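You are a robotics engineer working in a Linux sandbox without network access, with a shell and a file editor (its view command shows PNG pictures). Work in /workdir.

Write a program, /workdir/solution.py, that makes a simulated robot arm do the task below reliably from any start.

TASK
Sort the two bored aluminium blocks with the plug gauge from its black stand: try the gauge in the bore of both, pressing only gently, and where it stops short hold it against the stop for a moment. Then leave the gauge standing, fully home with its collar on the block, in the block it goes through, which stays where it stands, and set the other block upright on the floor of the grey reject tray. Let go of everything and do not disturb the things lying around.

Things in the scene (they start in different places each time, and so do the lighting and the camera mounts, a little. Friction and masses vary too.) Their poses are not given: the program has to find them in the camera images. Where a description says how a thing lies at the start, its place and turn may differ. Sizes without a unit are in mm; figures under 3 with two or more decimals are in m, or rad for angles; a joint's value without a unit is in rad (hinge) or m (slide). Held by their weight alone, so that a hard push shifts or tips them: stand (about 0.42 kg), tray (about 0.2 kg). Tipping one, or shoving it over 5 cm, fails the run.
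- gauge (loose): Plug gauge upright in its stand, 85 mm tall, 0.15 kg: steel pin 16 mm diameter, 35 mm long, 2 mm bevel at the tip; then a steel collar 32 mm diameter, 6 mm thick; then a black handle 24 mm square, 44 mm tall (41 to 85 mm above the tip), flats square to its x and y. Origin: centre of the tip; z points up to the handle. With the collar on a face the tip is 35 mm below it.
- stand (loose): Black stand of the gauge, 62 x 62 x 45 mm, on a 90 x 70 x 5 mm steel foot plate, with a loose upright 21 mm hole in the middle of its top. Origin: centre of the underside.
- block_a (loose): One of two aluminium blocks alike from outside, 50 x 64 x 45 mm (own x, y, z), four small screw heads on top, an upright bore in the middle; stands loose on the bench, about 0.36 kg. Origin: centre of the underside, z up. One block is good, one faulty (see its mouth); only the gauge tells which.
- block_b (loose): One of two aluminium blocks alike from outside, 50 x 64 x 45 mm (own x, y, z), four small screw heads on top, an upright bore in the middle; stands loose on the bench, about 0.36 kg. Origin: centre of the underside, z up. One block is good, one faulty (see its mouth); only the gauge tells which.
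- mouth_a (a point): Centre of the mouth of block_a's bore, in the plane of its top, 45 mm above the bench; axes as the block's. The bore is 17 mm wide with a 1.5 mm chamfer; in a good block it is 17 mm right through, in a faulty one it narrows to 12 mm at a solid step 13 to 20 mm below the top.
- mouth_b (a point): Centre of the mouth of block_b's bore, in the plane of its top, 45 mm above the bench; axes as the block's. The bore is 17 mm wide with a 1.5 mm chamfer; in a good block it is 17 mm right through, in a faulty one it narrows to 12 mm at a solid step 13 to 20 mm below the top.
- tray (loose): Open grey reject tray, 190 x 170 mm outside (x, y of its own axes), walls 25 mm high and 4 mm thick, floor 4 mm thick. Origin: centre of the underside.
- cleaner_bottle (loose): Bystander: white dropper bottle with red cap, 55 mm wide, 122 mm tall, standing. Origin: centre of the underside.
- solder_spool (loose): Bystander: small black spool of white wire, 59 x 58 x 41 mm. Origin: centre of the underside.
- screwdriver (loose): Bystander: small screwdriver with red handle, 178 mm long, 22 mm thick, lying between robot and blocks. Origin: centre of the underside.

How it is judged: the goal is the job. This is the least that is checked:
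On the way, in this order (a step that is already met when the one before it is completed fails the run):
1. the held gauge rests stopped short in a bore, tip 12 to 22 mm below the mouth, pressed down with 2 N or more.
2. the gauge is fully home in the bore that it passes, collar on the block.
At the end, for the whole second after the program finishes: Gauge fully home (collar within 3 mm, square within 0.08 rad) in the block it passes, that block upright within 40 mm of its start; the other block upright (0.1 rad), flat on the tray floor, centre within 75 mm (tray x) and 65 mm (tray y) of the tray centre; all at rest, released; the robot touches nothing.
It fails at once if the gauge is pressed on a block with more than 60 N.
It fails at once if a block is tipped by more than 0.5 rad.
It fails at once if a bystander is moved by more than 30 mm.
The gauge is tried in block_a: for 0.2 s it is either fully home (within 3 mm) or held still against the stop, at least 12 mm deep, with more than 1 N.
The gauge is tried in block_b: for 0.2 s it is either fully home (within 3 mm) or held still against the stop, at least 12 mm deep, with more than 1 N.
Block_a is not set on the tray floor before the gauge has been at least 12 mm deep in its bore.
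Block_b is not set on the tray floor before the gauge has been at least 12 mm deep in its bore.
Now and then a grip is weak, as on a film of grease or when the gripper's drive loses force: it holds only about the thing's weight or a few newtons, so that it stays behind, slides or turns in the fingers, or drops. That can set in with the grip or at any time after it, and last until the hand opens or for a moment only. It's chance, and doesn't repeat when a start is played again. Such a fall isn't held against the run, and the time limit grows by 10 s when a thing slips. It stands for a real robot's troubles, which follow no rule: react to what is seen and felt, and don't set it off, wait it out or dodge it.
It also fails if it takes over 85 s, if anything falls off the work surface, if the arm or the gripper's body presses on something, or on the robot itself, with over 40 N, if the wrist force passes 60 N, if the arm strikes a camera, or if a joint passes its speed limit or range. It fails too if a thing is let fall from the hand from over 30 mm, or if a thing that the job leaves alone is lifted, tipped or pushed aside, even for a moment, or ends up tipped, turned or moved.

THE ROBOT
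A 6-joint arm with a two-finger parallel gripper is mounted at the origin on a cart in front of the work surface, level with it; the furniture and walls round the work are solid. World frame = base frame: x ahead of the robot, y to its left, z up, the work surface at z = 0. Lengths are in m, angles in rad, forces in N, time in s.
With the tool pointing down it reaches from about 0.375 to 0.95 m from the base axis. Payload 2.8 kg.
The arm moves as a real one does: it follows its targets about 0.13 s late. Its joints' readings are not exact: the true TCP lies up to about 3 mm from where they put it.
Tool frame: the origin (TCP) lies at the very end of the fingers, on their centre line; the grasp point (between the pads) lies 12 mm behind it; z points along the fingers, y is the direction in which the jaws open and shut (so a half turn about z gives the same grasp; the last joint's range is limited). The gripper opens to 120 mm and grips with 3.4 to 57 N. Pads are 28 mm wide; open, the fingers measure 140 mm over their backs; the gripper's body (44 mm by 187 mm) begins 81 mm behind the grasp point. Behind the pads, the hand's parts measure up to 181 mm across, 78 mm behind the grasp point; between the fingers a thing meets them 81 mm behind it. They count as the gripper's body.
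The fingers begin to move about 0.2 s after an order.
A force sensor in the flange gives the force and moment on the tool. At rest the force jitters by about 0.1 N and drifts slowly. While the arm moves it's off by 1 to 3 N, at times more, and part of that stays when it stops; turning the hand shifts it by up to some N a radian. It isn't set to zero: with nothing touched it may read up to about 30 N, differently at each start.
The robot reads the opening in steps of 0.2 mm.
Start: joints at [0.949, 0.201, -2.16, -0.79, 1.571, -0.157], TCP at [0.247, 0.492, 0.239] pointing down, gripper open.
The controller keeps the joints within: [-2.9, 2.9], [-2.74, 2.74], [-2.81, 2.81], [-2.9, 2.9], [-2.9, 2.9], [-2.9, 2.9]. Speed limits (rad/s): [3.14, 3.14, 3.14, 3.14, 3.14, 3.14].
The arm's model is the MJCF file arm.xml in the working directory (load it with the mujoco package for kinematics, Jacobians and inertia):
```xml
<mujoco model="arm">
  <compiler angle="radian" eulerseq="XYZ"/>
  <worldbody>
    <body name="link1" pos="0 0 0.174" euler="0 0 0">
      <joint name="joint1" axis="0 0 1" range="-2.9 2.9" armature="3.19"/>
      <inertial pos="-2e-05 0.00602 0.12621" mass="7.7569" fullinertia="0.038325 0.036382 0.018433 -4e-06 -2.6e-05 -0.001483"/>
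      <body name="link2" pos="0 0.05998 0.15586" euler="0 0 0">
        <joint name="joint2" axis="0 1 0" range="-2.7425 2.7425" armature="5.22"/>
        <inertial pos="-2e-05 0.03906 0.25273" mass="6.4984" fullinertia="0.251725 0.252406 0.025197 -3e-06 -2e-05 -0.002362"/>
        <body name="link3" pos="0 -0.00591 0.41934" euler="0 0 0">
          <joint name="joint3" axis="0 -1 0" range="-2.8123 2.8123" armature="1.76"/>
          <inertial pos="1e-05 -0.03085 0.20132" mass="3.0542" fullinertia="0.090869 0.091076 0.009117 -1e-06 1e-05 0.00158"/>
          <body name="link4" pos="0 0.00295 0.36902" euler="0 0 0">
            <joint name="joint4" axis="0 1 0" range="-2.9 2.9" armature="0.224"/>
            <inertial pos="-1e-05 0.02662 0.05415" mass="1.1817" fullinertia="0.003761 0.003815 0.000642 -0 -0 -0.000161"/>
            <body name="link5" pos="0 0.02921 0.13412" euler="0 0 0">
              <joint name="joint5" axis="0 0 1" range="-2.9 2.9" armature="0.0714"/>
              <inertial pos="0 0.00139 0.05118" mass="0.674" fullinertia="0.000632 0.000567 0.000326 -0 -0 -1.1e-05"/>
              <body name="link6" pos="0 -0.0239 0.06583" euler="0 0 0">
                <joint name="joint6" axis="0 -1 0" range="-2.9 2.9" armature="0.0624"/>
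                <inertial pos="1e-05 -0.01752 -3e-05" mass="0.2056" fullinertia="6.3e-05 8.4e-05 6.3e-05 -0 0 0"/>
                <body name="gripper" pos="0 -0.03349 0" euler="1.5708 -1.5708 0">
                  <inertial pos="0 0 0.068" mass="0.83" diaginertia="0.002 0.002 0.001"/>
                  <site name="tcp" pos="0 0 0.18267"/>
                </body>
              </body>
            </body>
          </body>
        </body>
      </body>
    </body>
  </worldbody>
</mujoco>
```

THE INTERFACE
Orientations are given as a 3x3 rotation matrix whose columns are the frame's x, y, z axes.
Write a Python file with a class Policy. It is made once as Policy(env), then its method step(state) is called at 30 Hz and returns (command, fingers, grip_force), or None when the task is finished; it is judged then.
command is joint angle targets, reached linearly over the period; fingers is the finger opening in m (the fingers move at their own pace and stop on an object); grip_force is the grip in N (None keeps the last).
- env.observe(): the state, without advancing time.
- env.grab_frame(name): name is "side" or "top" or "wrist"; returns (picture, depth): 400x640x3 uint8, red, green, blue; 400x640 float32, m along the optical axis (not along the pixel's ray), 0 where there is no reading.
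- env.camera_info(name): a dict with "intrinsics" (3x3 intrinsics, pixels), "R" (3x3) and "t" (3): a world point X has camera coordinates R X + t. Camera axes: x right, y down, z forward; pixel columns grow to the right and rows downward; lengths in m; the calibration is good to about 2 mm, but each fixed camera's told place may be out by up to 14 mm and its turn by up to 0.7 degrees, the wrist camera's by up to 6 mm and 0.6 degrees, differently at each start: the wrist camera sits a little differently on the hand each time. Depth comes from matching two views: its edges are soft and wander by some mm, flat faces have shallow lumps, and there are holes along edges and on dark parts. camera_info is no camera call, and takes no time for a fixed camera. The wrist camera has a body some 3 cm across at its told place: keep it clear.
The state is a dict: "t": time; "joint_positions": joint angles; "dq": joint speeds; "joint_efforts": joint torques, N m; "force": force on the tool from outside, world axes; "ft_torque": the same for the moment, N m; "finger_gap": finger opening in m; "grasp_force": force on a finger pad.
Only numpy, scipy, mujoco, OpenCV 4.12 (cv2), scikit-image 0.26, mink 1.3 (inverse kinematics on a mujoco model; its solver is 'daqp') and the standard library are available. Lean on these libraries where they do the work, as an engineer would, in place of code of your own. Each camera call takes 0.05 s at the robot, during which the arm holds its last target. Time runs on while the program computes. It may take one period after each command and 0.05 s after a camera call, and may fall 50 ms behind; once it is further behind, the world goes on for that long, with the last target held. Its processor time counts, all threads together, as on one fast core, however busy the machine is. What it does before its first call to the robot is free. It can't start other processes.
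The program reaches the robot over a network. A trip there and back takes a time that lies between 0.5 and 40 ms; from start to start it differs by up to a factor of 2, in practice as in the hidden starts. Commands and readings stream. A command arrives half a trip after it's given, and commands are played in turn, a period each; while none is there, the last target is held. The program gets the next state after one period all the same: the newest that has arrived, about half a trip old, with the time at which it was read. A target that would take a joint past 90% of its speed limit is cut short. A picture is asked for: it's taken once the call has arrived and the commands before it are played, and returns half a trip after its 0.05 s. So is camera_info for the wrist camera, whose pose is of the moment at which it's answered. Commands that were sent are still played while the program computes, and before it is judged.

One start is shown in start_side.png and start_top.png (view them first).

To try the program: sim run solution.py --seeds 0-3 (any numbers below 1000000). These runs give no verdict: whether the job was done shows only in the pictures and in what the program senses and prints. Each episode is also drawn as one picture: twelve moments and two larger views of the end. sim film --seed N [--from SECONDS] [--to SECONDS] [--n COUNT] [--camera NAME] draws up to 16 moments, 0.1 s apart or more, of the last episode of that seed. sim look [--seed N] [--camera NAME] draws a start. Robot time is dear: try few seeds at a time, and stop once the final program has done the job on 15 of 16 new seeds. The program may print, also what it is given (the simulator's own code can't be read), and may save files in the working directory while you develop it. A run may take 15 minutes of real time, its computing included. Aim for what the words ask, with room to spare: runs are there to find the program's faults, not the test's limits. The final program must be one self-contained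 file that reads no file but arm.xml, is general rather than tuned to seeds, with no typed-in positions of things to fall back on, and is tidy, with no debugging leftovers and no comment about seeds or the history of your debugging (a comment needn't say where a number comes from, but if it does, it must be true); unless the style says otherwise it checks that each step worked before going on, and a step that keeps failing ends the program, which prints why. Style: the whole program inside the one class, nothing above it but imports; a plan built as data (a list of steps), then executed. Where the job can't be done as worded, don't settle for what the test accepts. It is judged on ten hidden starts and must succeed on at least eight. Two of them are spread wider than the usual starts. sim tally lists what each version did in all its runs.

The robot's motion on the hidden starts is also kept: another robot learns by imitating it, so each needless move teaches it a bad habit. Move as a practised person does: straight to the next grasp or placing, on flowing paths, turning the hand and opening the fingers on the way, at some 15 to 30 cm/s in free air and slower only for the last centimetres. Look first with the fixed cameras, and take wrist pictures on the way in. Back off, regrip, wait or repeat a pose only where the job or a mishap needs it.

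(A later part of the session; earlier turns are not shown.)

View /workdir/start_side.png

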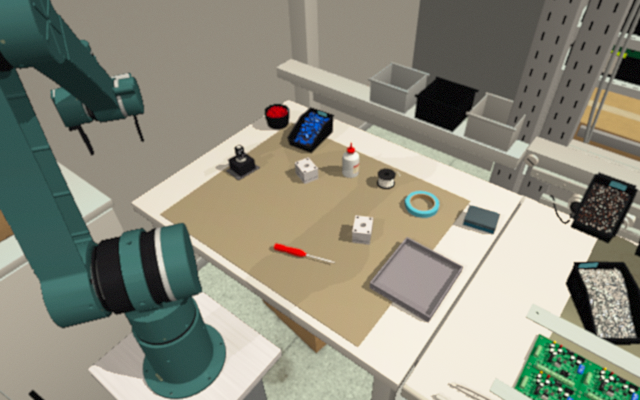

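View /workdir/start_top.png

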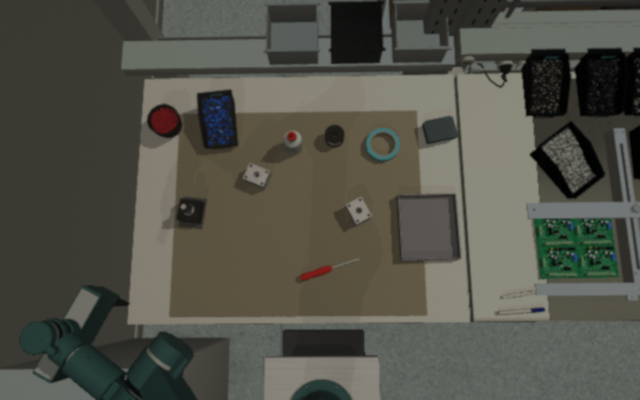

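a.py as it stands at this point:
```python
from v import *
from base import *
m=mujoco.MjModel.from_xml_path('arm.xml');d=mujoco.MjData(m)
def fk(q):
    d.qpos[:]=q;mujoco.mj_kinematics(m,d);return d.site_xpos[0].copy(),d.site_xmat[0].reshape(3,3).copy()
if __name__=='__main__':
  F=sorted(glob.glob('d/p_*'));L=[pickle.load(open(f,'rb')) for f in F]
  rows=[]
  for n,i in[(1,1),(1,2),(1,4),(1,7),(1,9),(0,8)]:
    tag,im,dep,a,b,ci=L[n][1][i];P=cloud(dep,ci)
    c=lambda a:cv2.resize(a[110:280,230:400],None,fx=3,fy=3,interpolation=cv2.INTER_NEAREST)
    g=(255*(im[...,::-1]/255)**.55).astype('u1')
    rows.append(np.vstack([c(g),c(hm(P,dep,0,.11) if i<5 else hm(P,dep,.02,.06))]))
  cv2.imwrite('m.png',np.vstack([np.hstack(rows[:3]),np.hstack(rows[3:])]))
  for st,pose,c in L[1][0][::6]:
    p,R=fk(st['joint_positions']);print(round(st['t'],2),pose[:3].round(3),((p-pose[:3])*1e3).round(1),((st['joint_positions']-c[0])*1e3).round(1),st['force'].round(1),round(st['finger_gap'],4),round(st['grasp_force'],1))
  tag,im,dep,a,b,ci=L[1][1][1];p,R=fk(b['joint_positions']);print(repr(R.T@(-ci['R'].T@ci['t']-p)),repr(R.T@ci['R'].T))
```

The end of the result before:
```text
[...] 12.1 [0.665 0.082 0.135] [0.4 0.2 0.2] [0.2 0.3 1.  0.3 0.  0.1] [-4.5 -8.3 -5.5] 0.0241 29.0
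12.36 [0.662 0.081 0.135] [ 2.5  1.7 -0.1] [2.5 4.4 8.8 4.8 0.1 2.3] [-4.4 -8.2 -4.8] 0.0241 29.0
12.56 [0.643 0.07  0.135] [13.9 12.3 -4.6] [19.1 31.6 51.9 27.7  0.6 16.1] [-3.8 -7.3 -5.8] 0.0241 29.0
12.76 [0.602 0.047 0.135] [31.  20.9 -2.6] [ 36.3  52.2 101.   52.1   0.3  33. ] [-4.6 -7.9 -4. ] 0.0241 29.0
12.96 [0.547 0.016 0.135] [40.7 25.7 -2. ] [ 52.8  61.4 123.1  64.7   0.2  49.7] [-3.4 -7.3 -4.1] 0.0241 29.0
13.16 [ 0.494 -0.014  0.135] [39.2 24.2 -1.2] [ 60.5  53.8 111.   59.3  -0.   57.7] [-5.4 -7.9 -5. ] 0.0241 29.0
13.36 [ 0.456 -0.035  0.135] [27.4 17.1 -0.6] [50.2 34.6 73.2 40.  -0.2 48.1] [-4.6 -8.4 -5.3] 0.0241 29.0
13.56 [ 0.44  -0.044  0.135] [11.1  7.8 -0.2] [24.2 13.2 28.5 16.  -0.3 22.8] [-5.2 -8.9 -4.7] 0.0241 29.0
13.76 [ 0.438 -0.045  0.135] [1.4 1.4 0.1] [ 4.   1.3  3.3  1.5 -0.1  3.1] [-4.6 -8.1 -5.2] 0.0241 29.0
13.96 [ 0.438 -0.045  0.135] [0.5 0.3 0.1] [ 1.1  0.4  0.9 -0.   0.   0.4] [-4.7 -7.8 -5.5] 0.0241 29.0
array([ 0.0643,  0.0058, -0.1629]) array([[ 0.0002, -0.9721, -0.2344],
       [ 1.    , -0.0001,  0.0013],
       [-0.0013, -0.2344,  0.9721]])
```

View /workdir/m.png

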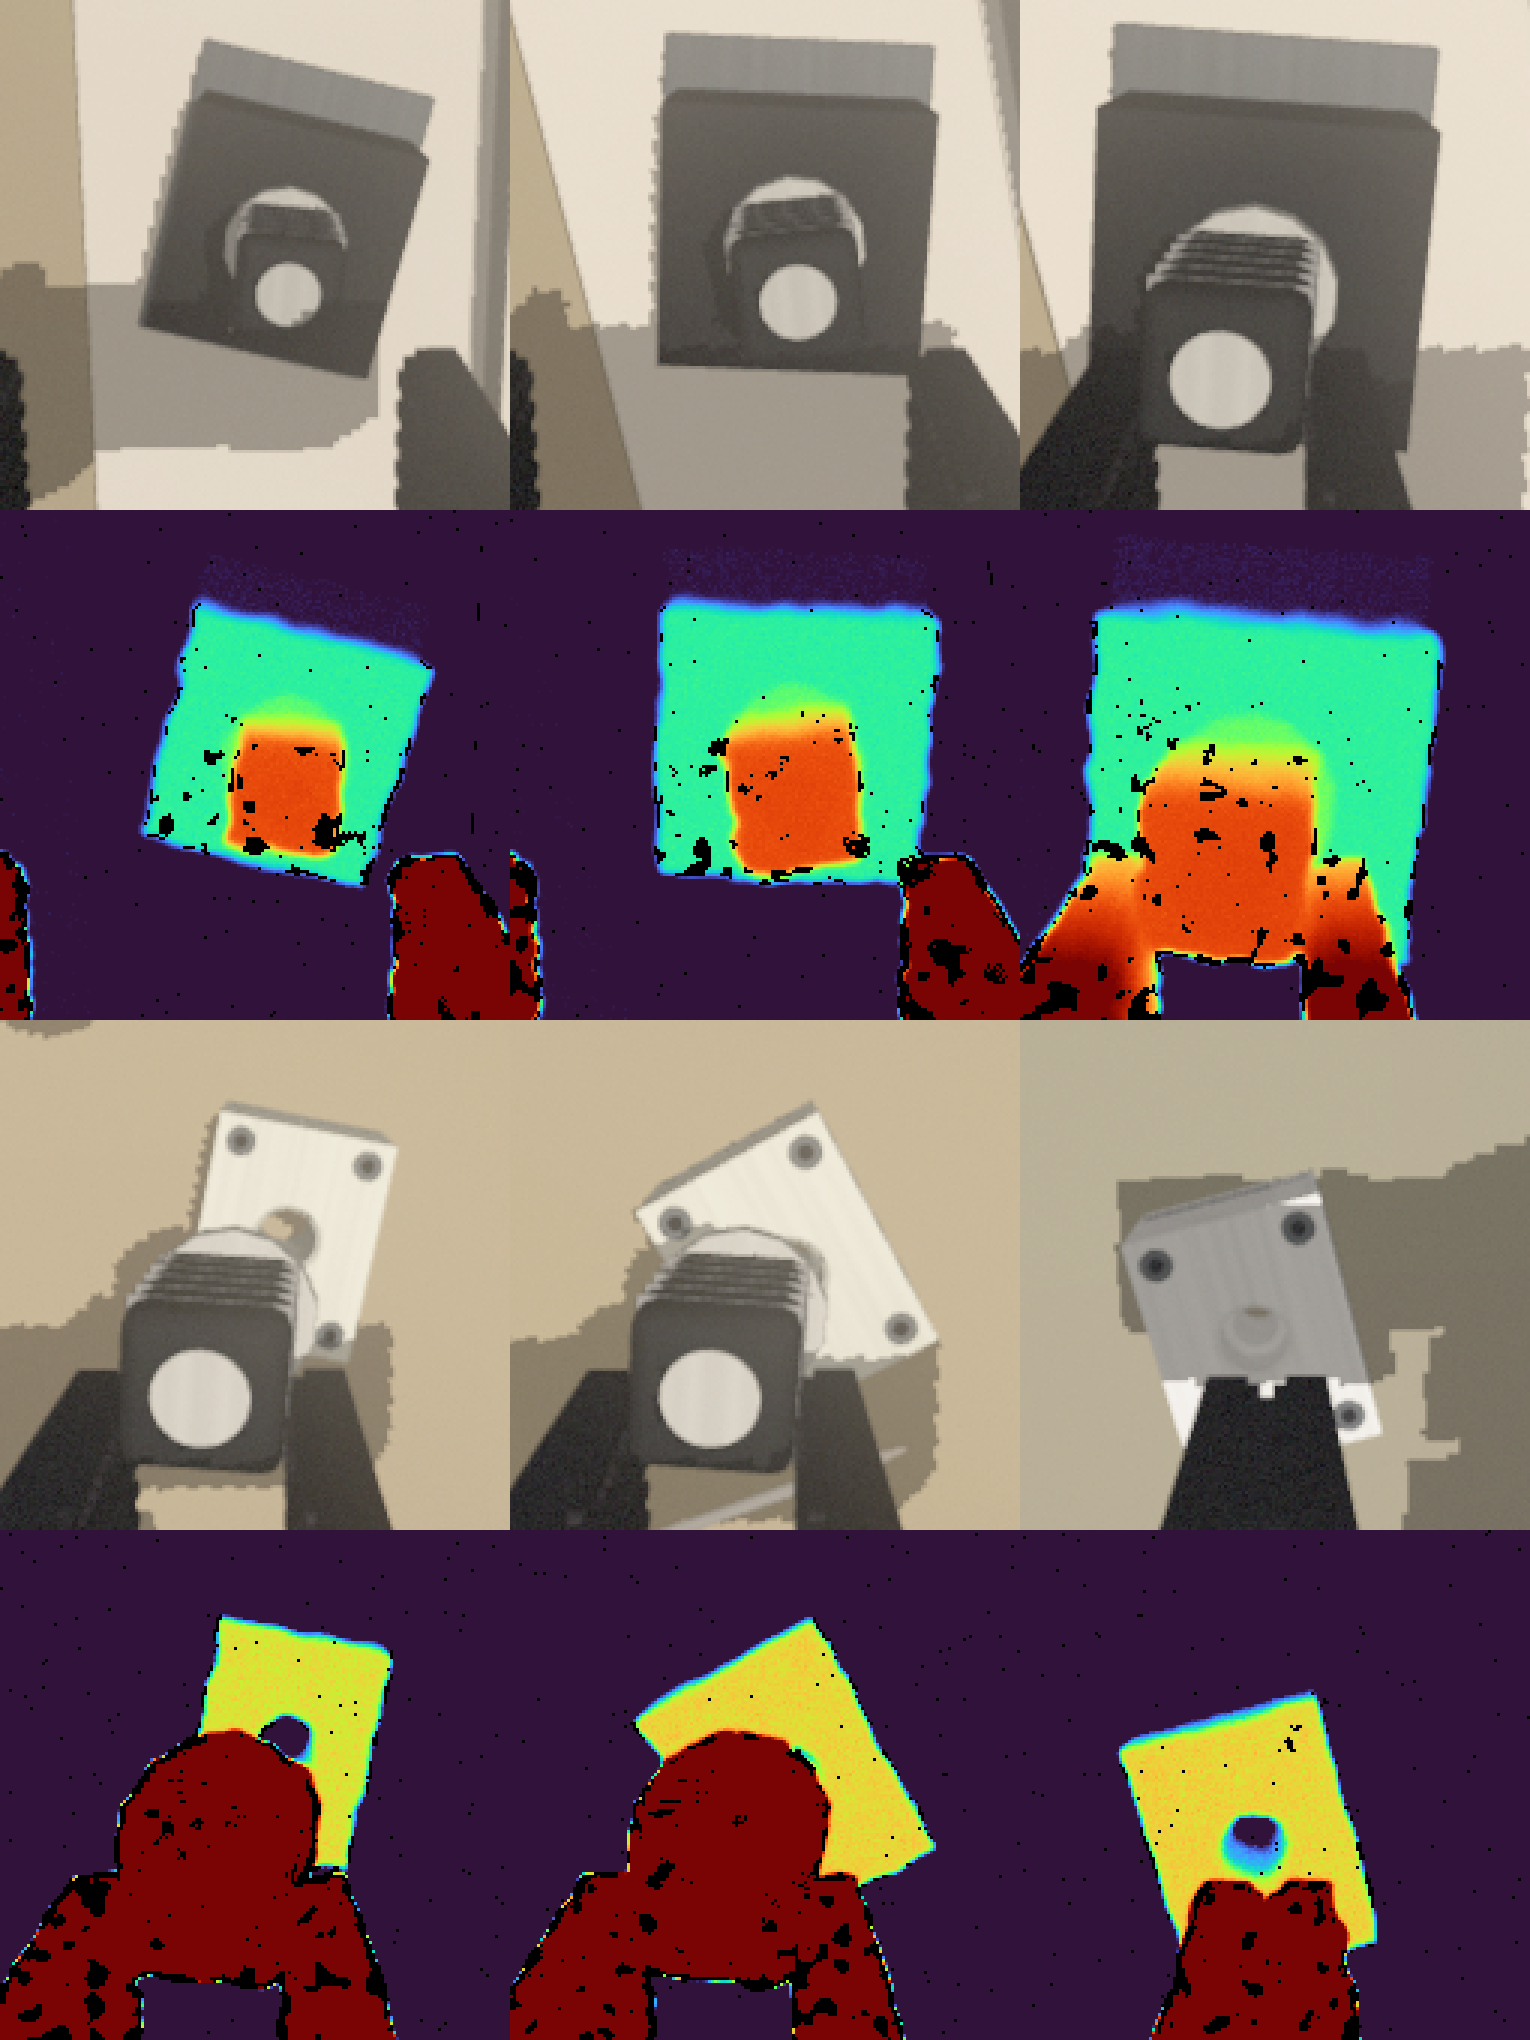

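```bash
cd /workdir; cat > b.py <<'E'
from a import *
from scipy.optimize import least_squares
import time
Cp=np.array([0.0643,0.0058,-0.1629]);CR=Rotation.from_matrix([[ 0.0002, -0.9721, -0.2344],[ 1., -0.0001,  0.0013],[-0.0013, -0.2344,  0.9721]]).as_matrix()
K=np.array([[352.355,0,320.826],[0,352.355,195.954],[0,0,1]])
v_,u_=np.mgrid[:400,:640];RAY=np.stack([(u_-K[0,2])/K[0,0],(v_-K[1,2])/K[1,1],np.ones((400,640))],-1)@CR.T
def tool(dep):return RAY*dep[...,None]+Cp
def plane(Q):
    A=np.c_[Q[:,:2],np.ones(len(Q))];w=np.ones(len(Q),bool)
    for tol in(.008,.004,.002,.0012,.001):
        c=np.linalg.lstsq(A[w],Q[w,2],rcond=None)[0];w=abs(A@c-Q[:,2])<tol
    return c,w.mean()
if __name__=='__main__':
  L=[pickle.load(open(f,'rb')) for f in sorted(glob.glob('d/p_*'))]
  ims=[]
  S=[pickle.load(open(f,'rb'))['wrist'][:2] for f in sorted(glob.glob('d/start*'))]+[L[n][1][i][1:3] for n in(0,1) for i in (0,1,2)]
  for im,dep in S:
    T=tool(dep);k=(dep>0)&(T[...,2]<.012)&(T[...,2]>-.04);Q=T[k]*1e3
    o=[]
    for s in(-1,1):
        q=Q[Q[:,1]*s>0];tip=np.percentile(q[:,2],99);r=q[(q[:,2]>tip-20)&(q[:,2]<tip-5)]
        o+=[tip,np.percentile(r[:,0],80),*np.percentile(r[:,1],[5,50,95])]
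    b=T[(dep>0)&(v_>370)&(abs(u_-320)<150)]*1e3
    print(np.round(o,1),'mid',np.round([(o[2]+o[9])/2,(o[3]+o[8])/2,(o[4]+o[7])/2],1),'body',np.median(b[:,0]).round(1))
    c=np.zeros((300,900,3),'u1')
    c[np.clip((Q[:,2]*5+220),0,299).astype(int),np.clip(Q[:,1]*5+450,0,899).astype(int)]=cv2.applyColorMap(np.clip((Q[:,0]+10)*7,0,255).astype('u1')[:,None],cv2.COLORMAP_TURBO)[:,0]
    c[np.clip((Q[:,2]*5+220),0,299).astype(int),np.clip(Q[:,0]*5+450,0,899).astype(int)]=255
    ims.append(c)
  cv2.imwrite('m.png',np.vstack([np.hstack([ims[0],ims[1]]),np.hstack([ims[9],ims[12]])]))
  for n in(0,1):
    for tag,im,dep,a,b,ci in L[n][1][1:]:
        p,R=fk(b['joint_positions']);W=tool(dep)@R.T+p;k=(dep>0)&(abs(W[...,2])<.012)
        Q=W[k][::11]-[*p[:2],0];c,w=plane(Q)
        col=im[k][::11].astype(float);tan=(col[:,2]/col[:,0]<.68);res=Q[:,2]-Q[:,:2]@c[:2]-c[2]
        T=tool(dep);kk=(dep>0)&(abs(W[...,2]-c[2]-.045)<.004)&(np.linalg.norm(W[...,:2]-p[:2],axis=-1)<.04)
        print(n,tag,(c*1e3).round(1),round(w,2),np.median(res[tan]).round(4),np.median(res[~tan]).round(4),np.median(W[kk][:,2])-c[2] if kk.any() else '')
        if n==1 and tag not in('g15','g11','g07'):
            kk=(dep>0)&(np.hypot(u_-296.5,v_-236)<23);c,w=plane(T[kk]);print('      cap',c*1e3,T[kk].mean(0)*1e3)
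E
python b.py
```

View /workdir/m.png

```text
[  7.6   9.2 -78.8 -65.3 -64.1   7.   10.3  55.5  56.8  72.5] mid [-3.1 -4.3 -4.3] body 18.8
[  7.1   8.5 -69.9 -60.  -58.7   5.6   7.9  60.2  61.3  77.2] mid [3.7 0.7 0.8] body 16.7
[  5.3  11.5 -72.7 -60.8 -59.7   5.3  12.4  60.1  61.1  80.3] mid [3.8 0.1 0.2] body 21.5
[  6.5   8.7 -71.7 -59.7 -58.3   7.3   8.2  61.2  62.6  78.9] mid [3.6 1.4 1.5] body 17.8
[  7.2  12.9 -69.5 -60.7 -59.7   6.5  14.7  59.4  60.4  69.3] mid [-0.1 -0.1 -0.1] body 22.7
[  6.7  17.3 -70.4 -59.7 -58.5   6.6  15.8  61.3  62.2  71.8] mid [0.7 1.3 1.4] body 25.2
[  4.8  10.6 -69.8 -59.2 -58.4   4.5  10.7  61.6  62.5  76.5] mid [3.3 1.6 1.6] body 20.8
[  7.1  11.1 -76.4 -62.7 -61.6   4.7  12.9  58.5  59.3  67.5] mid [-4.4 -1.7 -1.6] body 21.2
[  4.8   9.  -71.6 -59.5 -58.2   7.2   9.7  61.4  62.6  75.5] mid [1.9 1.5 1.6] body 17.8
[  8.9   8.9 -53.7 -31.4 -28.7   7.4   9.9  31.7  33.8  53.1] mid [-0.3  1.2  1.5] body 17.8
[  8.1   9.2 -39.  -30.5 -28.7   8.8   9.8  31.5  34.2  44.2] mid [2.6 1.9 1.4] body 17.8
[  6.3   8.1 -78.4 -65.  -63.9   4.8  10.6  55.5  56.5  69.6] mid [-4.4 -4.2 -4.2] body 18.8
[  7.4  10.4 -48.6 -35.7 -34.4   7.1  10.8  25.8  28.7  45. ] mid [-1.8 -3.5 -4.3] body 18.8
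[  6.4  10.  -56.3 -35.4 -34.3   7.2  10.9  25.8  29.7  45.6] mid [-5.3 -2.8 -4.3] body 18.8
0 g15 [-3.5 -2.4 -2. ] 0.59 0.0004 -0.0 
0 g11 [-3.1 -4.  -1.8] 0.6 0.0001 0.0 
0 g07 [-2.5 -5.6 -1.6] 0.62 0.0001 -0.0 0.04437550117653921
0 closed [-4.3 -5.4 -1.4] 0.62 0.0001 -0.0 0.04407329453023216
0 lift [-2.2 -1.3 -1.9] 0.56 -0.0001 -0.0 0.043666431297601664
0 moving [-4.3  9.  -0.3] 0.77 0.0002 0.0 0.04315872677467182
0 b175 [-4.   9.6 -0.5] 0.75 0.0028 0.0 0.045059000656993684
0 b135 [-3.8  9.5 -0.3] 0.79 0.0035 0.0 0.04500355983056773
0 c135 [-5.8  8.3  0.4] 0.65 -0.0001 0.0 0.04476772809880206
1 g15 [-3.5 12.1 -3.2] 0.61 0.0005 -0.0003 0.043928235992258424
1 g11 [-3.6 13.6 -3. ] 0.63 0.0005 -0.0003 0.04390834634448688
1 g07 [-4.1 15.3 -2.9] 0.64 0.0005 -0.0003 0.0438751731541967
1 closed [-3.6 15.1 -2.8] 0.65 0.0005 -0.0003 0.04390496442835166
      cap [ -1.7631 -48.4923 -24.1343] [ 13.3736  -4.2568 -23.8282]
1 lift [-2.4 12.  -3. ] 0.61 0.0005 -0.0002 0.043806859070934845
      cap [  2.2069 -54.065  -24.1383] [ 13.2992  -4.1895 -23.7105]
1 moving [1.6 3.8 0.9] 0.73 0.0 -0.0026 0.04676894813722654
      cap [  5.247  -54.7865 -24.1725] [ 13.3806  -4.1753 -23.5896]
1 b175 [-4.7  4.  -1.3] 0.77 0.0 0.0079 0.044860132740440206
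      cap [  5.7636 -55.6158 -24.1697] [ 13.431   -4.1355 -23.5375]
1 b135 [-4.9  4.  -1.1] 0.8 0.0 0.0081 0.044920137879362436
      cap [  1.4703 -38.6927 -24.1191] [ 13.8165  -3.7292 -23.8058]
1 c135 [-4.2  4.6 -0.3] 0.77 0.0 -0.0028 0.04495702784328947
      cap [ 10.5394 -43.5245 -24.2601] [ 13.3231  -3.9674 -23.5282]
/workdir/b.py:34: RuntimeWarning: invalid value encountered in divide
  col=im[k][::11].astype(float);tan=(col[:,2]/col[:,0]<.68);res=Q[:,2]-Q[:,:2]@c[:2]-c[2]
/workdir/b.py:34: RuntimeWarning: divide by zero encountered in divide
  col=im[k][::11].astype(float);tan=(col[:,2]/col[:,0]<.68);res=Q[:,2]-Q[:,:2]@c[:2]-c[2]
```

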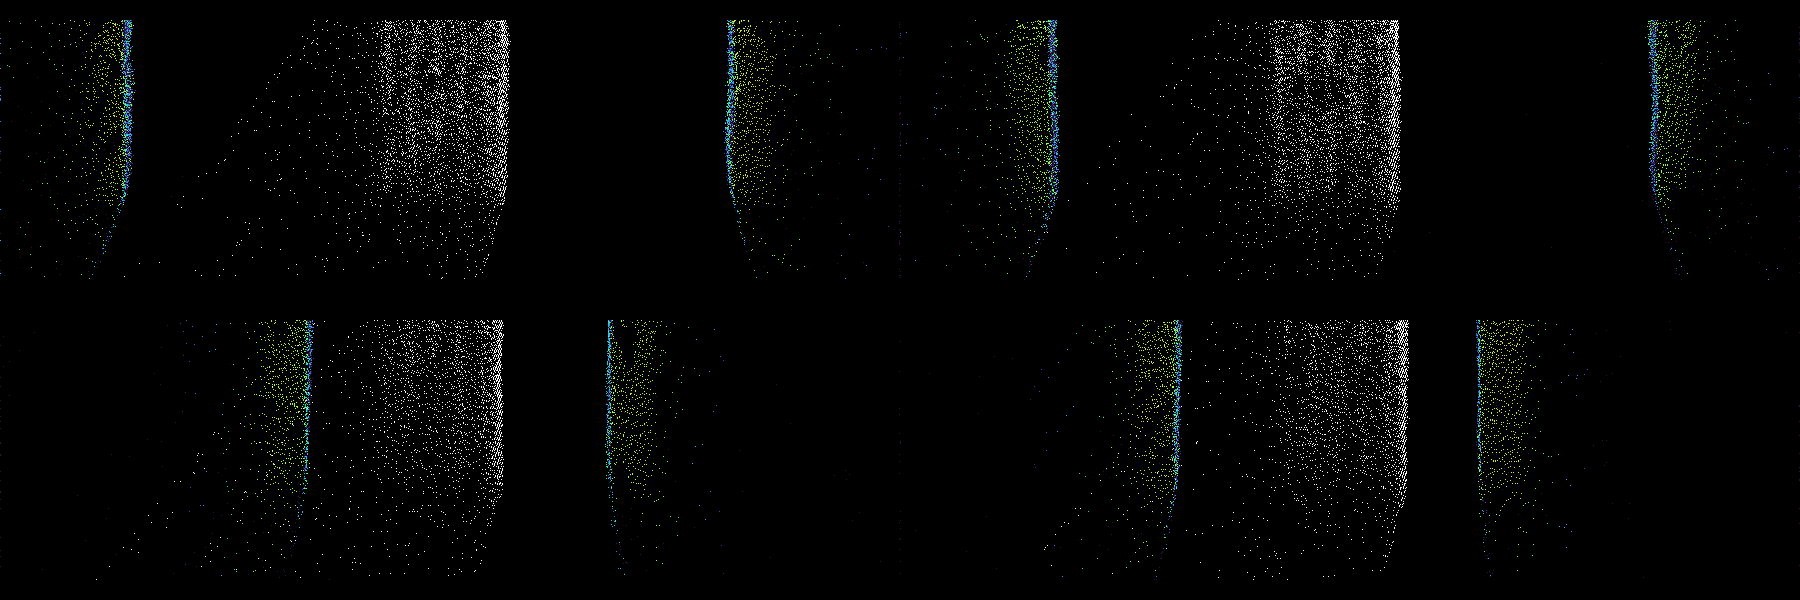

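```bash
cd /workdir; cat > e.py <<'E'
from b import *
def face(W,valid,eye,near,top,half,hole,reach):
    # flat face fit
    k=valid&(np.abs(W[...,0]-near[0])<reach+.03)&(np.abs(W[...,1]-near[1])<reach+.03);Q=W[k]
    c=(np.linalg.norm(Q[:,:2]-near,axis=1)<reach)&(abs(Q[:,2]-top)<.008)
    top=np.median(Q[c,2])
    X=eye[:2]+(Q[:,:2]-eye[:2])*((top-eye[2])/(Q[:,2]-eye[2]))[:,None]
    on=abs(Q[:,2]-top)<.002;seen=Q[:,2]<top+.002
    c0=np.median(X[on&c],0);s=seen&(np.linalg.norm(X-c0,axis=1)<np.hypot(*half)+.012);X=X[s];on=on[s]
    st=max(1,len(X)//2500);X=X[::st];on=on[::st]
    def res(p,soft):
        cs,sn=np.cos(p[2]),np.sin(p[2]);D=X-p[:2];a=D@[cs,sn];b=D@[-sn,cs]
        d=np.maximum(abs(a)-half[0],abs(b)-half[1])
        if hole:d=np.maximum(d,hole-np.hypot(a,b))
        return .5-.5*np.tanh((d-p[3])/soft)-on
    ys=np.arange(0,np.pi,np.pi/12);y=min(ys,key=lambda y:(res([*c0,y,0],.003)**2).sum())
    p=least_squares(lambda p:res([*p,0],.003),[*c0,y],x_scale=[.01,.01,.3],max_nfev=10).x
    r=least_squares(res,[*p,0],args=(.001,),x_scale=[.01,.01,.3,.01],max_nfev=10)
    return r.x,top,(abs(r.fun)>.5).sum()/on.sum()
L=[pickle.load(open(f,'rb')) for f in sorted(glob.glob('d/p_*'))]
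BB=[[(.684,.010),(.531,-.105)],[(.665,.082),(.438,-.045)]]
for n in(0,1):
  for tag,im,dep,a,b,ci in L[n][1][1:]:
    for nm,st in ([('a',a),('b',b)] if tag=='moving' else [('b',b)]):
      p,R=fk(st['joint_positions']);W=tool(dep)@R.T+p;eye=R@Cp+p
      t=time.time()
      if tag[0] in'bm' or tag=='c135':
        x,top,bad=face(W,dep>0,eye,np.array(BB[n][tag=='c135']),.044,(.025,.032),.0095,.05)
        dt=time.time()-t
        g=cv2.GaussianBlur(np.log(im.mean(2)+8).astype('f4'),(0,0),1.2);o=[]
        for sx in(-1,1):
          for sy in(-1,1):
            w=np.r_[x[:2]+Rotation.from_euler('z',x[2]).as_matrix()[:2,:2]@[sx*.018,sy*.025],top]
            c=CR.T@(R.T@(w-p)-Cp);u,v=(K@c/c[2])[:2].round().astype(int)
            if abs(W[v,u,2]-top)>.004:continue
            pt=g[v-4:v+5,u-4:u+5];wt=np.maximum(0,np.percentile(pt,40)-pt);r=(RAY[v-4:v+5,u-4:u+5]*wt[...,None]).sum((0,1))@R.T
            s=eye+r*(top-eye[2])/r[2];o.append(((s-np.r_[x[:2],top])@Rotation.from_euler('z',x[2]).as_matrix())[:2].round(4)*1e3)
        print(n,tag,nm,st['t'],(x*1e3).round(1),top.round(4),round(bad,3),round(dt,3),*o)
      elif n==1 and tag[0]=='g':
        x,top,bad=face(W,dep>0,eye,np.array([.605,-.343]),.092,(.012,.012),0,.02);print(tag,(x*1e3).round(1),top,bad)
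    if tag=='moving':
      print('vel',(fk(b['joint_positions']+b['dq']*.01)[0]-fk(b['joint_positions'])[0])*100)
E
OMP_NUM_THREADS=1 python e.py
```

```text
0 moving a 10.1833 [ 672.3   16.1 1780.2   -0.8] 0.0433 0.078 0.061 [-19.1 -24.8] [-19.3  25.2] [ 16.9 -24.8] [16.7 25.4]
0 moving b 10.2333 [ 686.6   -0.7 1770.4   -0.7] 0.0433 0.077 0.063 [-18.9 -25. ] [-19.5  25. ] [16.4 25.5]
vel [ 0.2748 -0.3235  0.0002]
0 b175 b 11.2167 [ 672.9   15.2 1787.6   -0.8] 0.0445 0.067 0.055 [-18.2  26.3]
0 b135 b 12.2083 [ 672.8   14.7 1783.7   -0.7] 0.0446 0.064 0.068 [-18.1 -24. ] [-17.2  26.2] [ 18.2 -23.9]
0 c135 b 14.0917 [ 523.2 -103.7 1089.5   -0.8] 0.0451 0.076 0.06 [ 17.3 -23.5] [18.1 25.2]
g15 [ 606.6 -351.8 -120.7   -1.6] 0.09086921644501023 0.06958473625140292
g11 [ 607.2 -351.5  -88.2   -1.2] 0.09087234092370736 0.056818181818181816
g07 [ 607.3 -351.6  -93.8   -1.3] 0.09107378786280956 0.09138381201044386
1 moving a 10.1917 [ 668.1   70.8 1160.7   -0.7] 0.044 0.064 0.056 [-17.2 -24. ] [-17.5  26.9] [ 18.9 -23.7] [18.6 26.5]
1 moving b 10.2417 [ 673.1   86.8 1164.7   -0.7] 0.0461 0.049 0.056 [-17.4 -23.9] [-17.6  26.9] [ 18.7 -23.7] [18.5 26.4]
vel [0.0728 0.308  0.0322]
1 b175 b 11.2333 [ 668.7   72.1 1166.7   -1.2] 0.0435 0.063 0.063 [-19.2 -24.4] [-19.2  26.8] [ 17.  -24.3]
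1 b135 b 12.2167 [ 668.6   71.9 1154.8   -0.9] 0.0437 0.043 0.069 [-18.8 -24.8] [ 17.4 -24.3]
1 c135 b 14.1083 [ 441.8  -52.3 1858.5   -0.8] 0.0446 0.034 0.072 [-18.2 -24.2] [-18.7  25.9] [ 17.8 -23.5]
```

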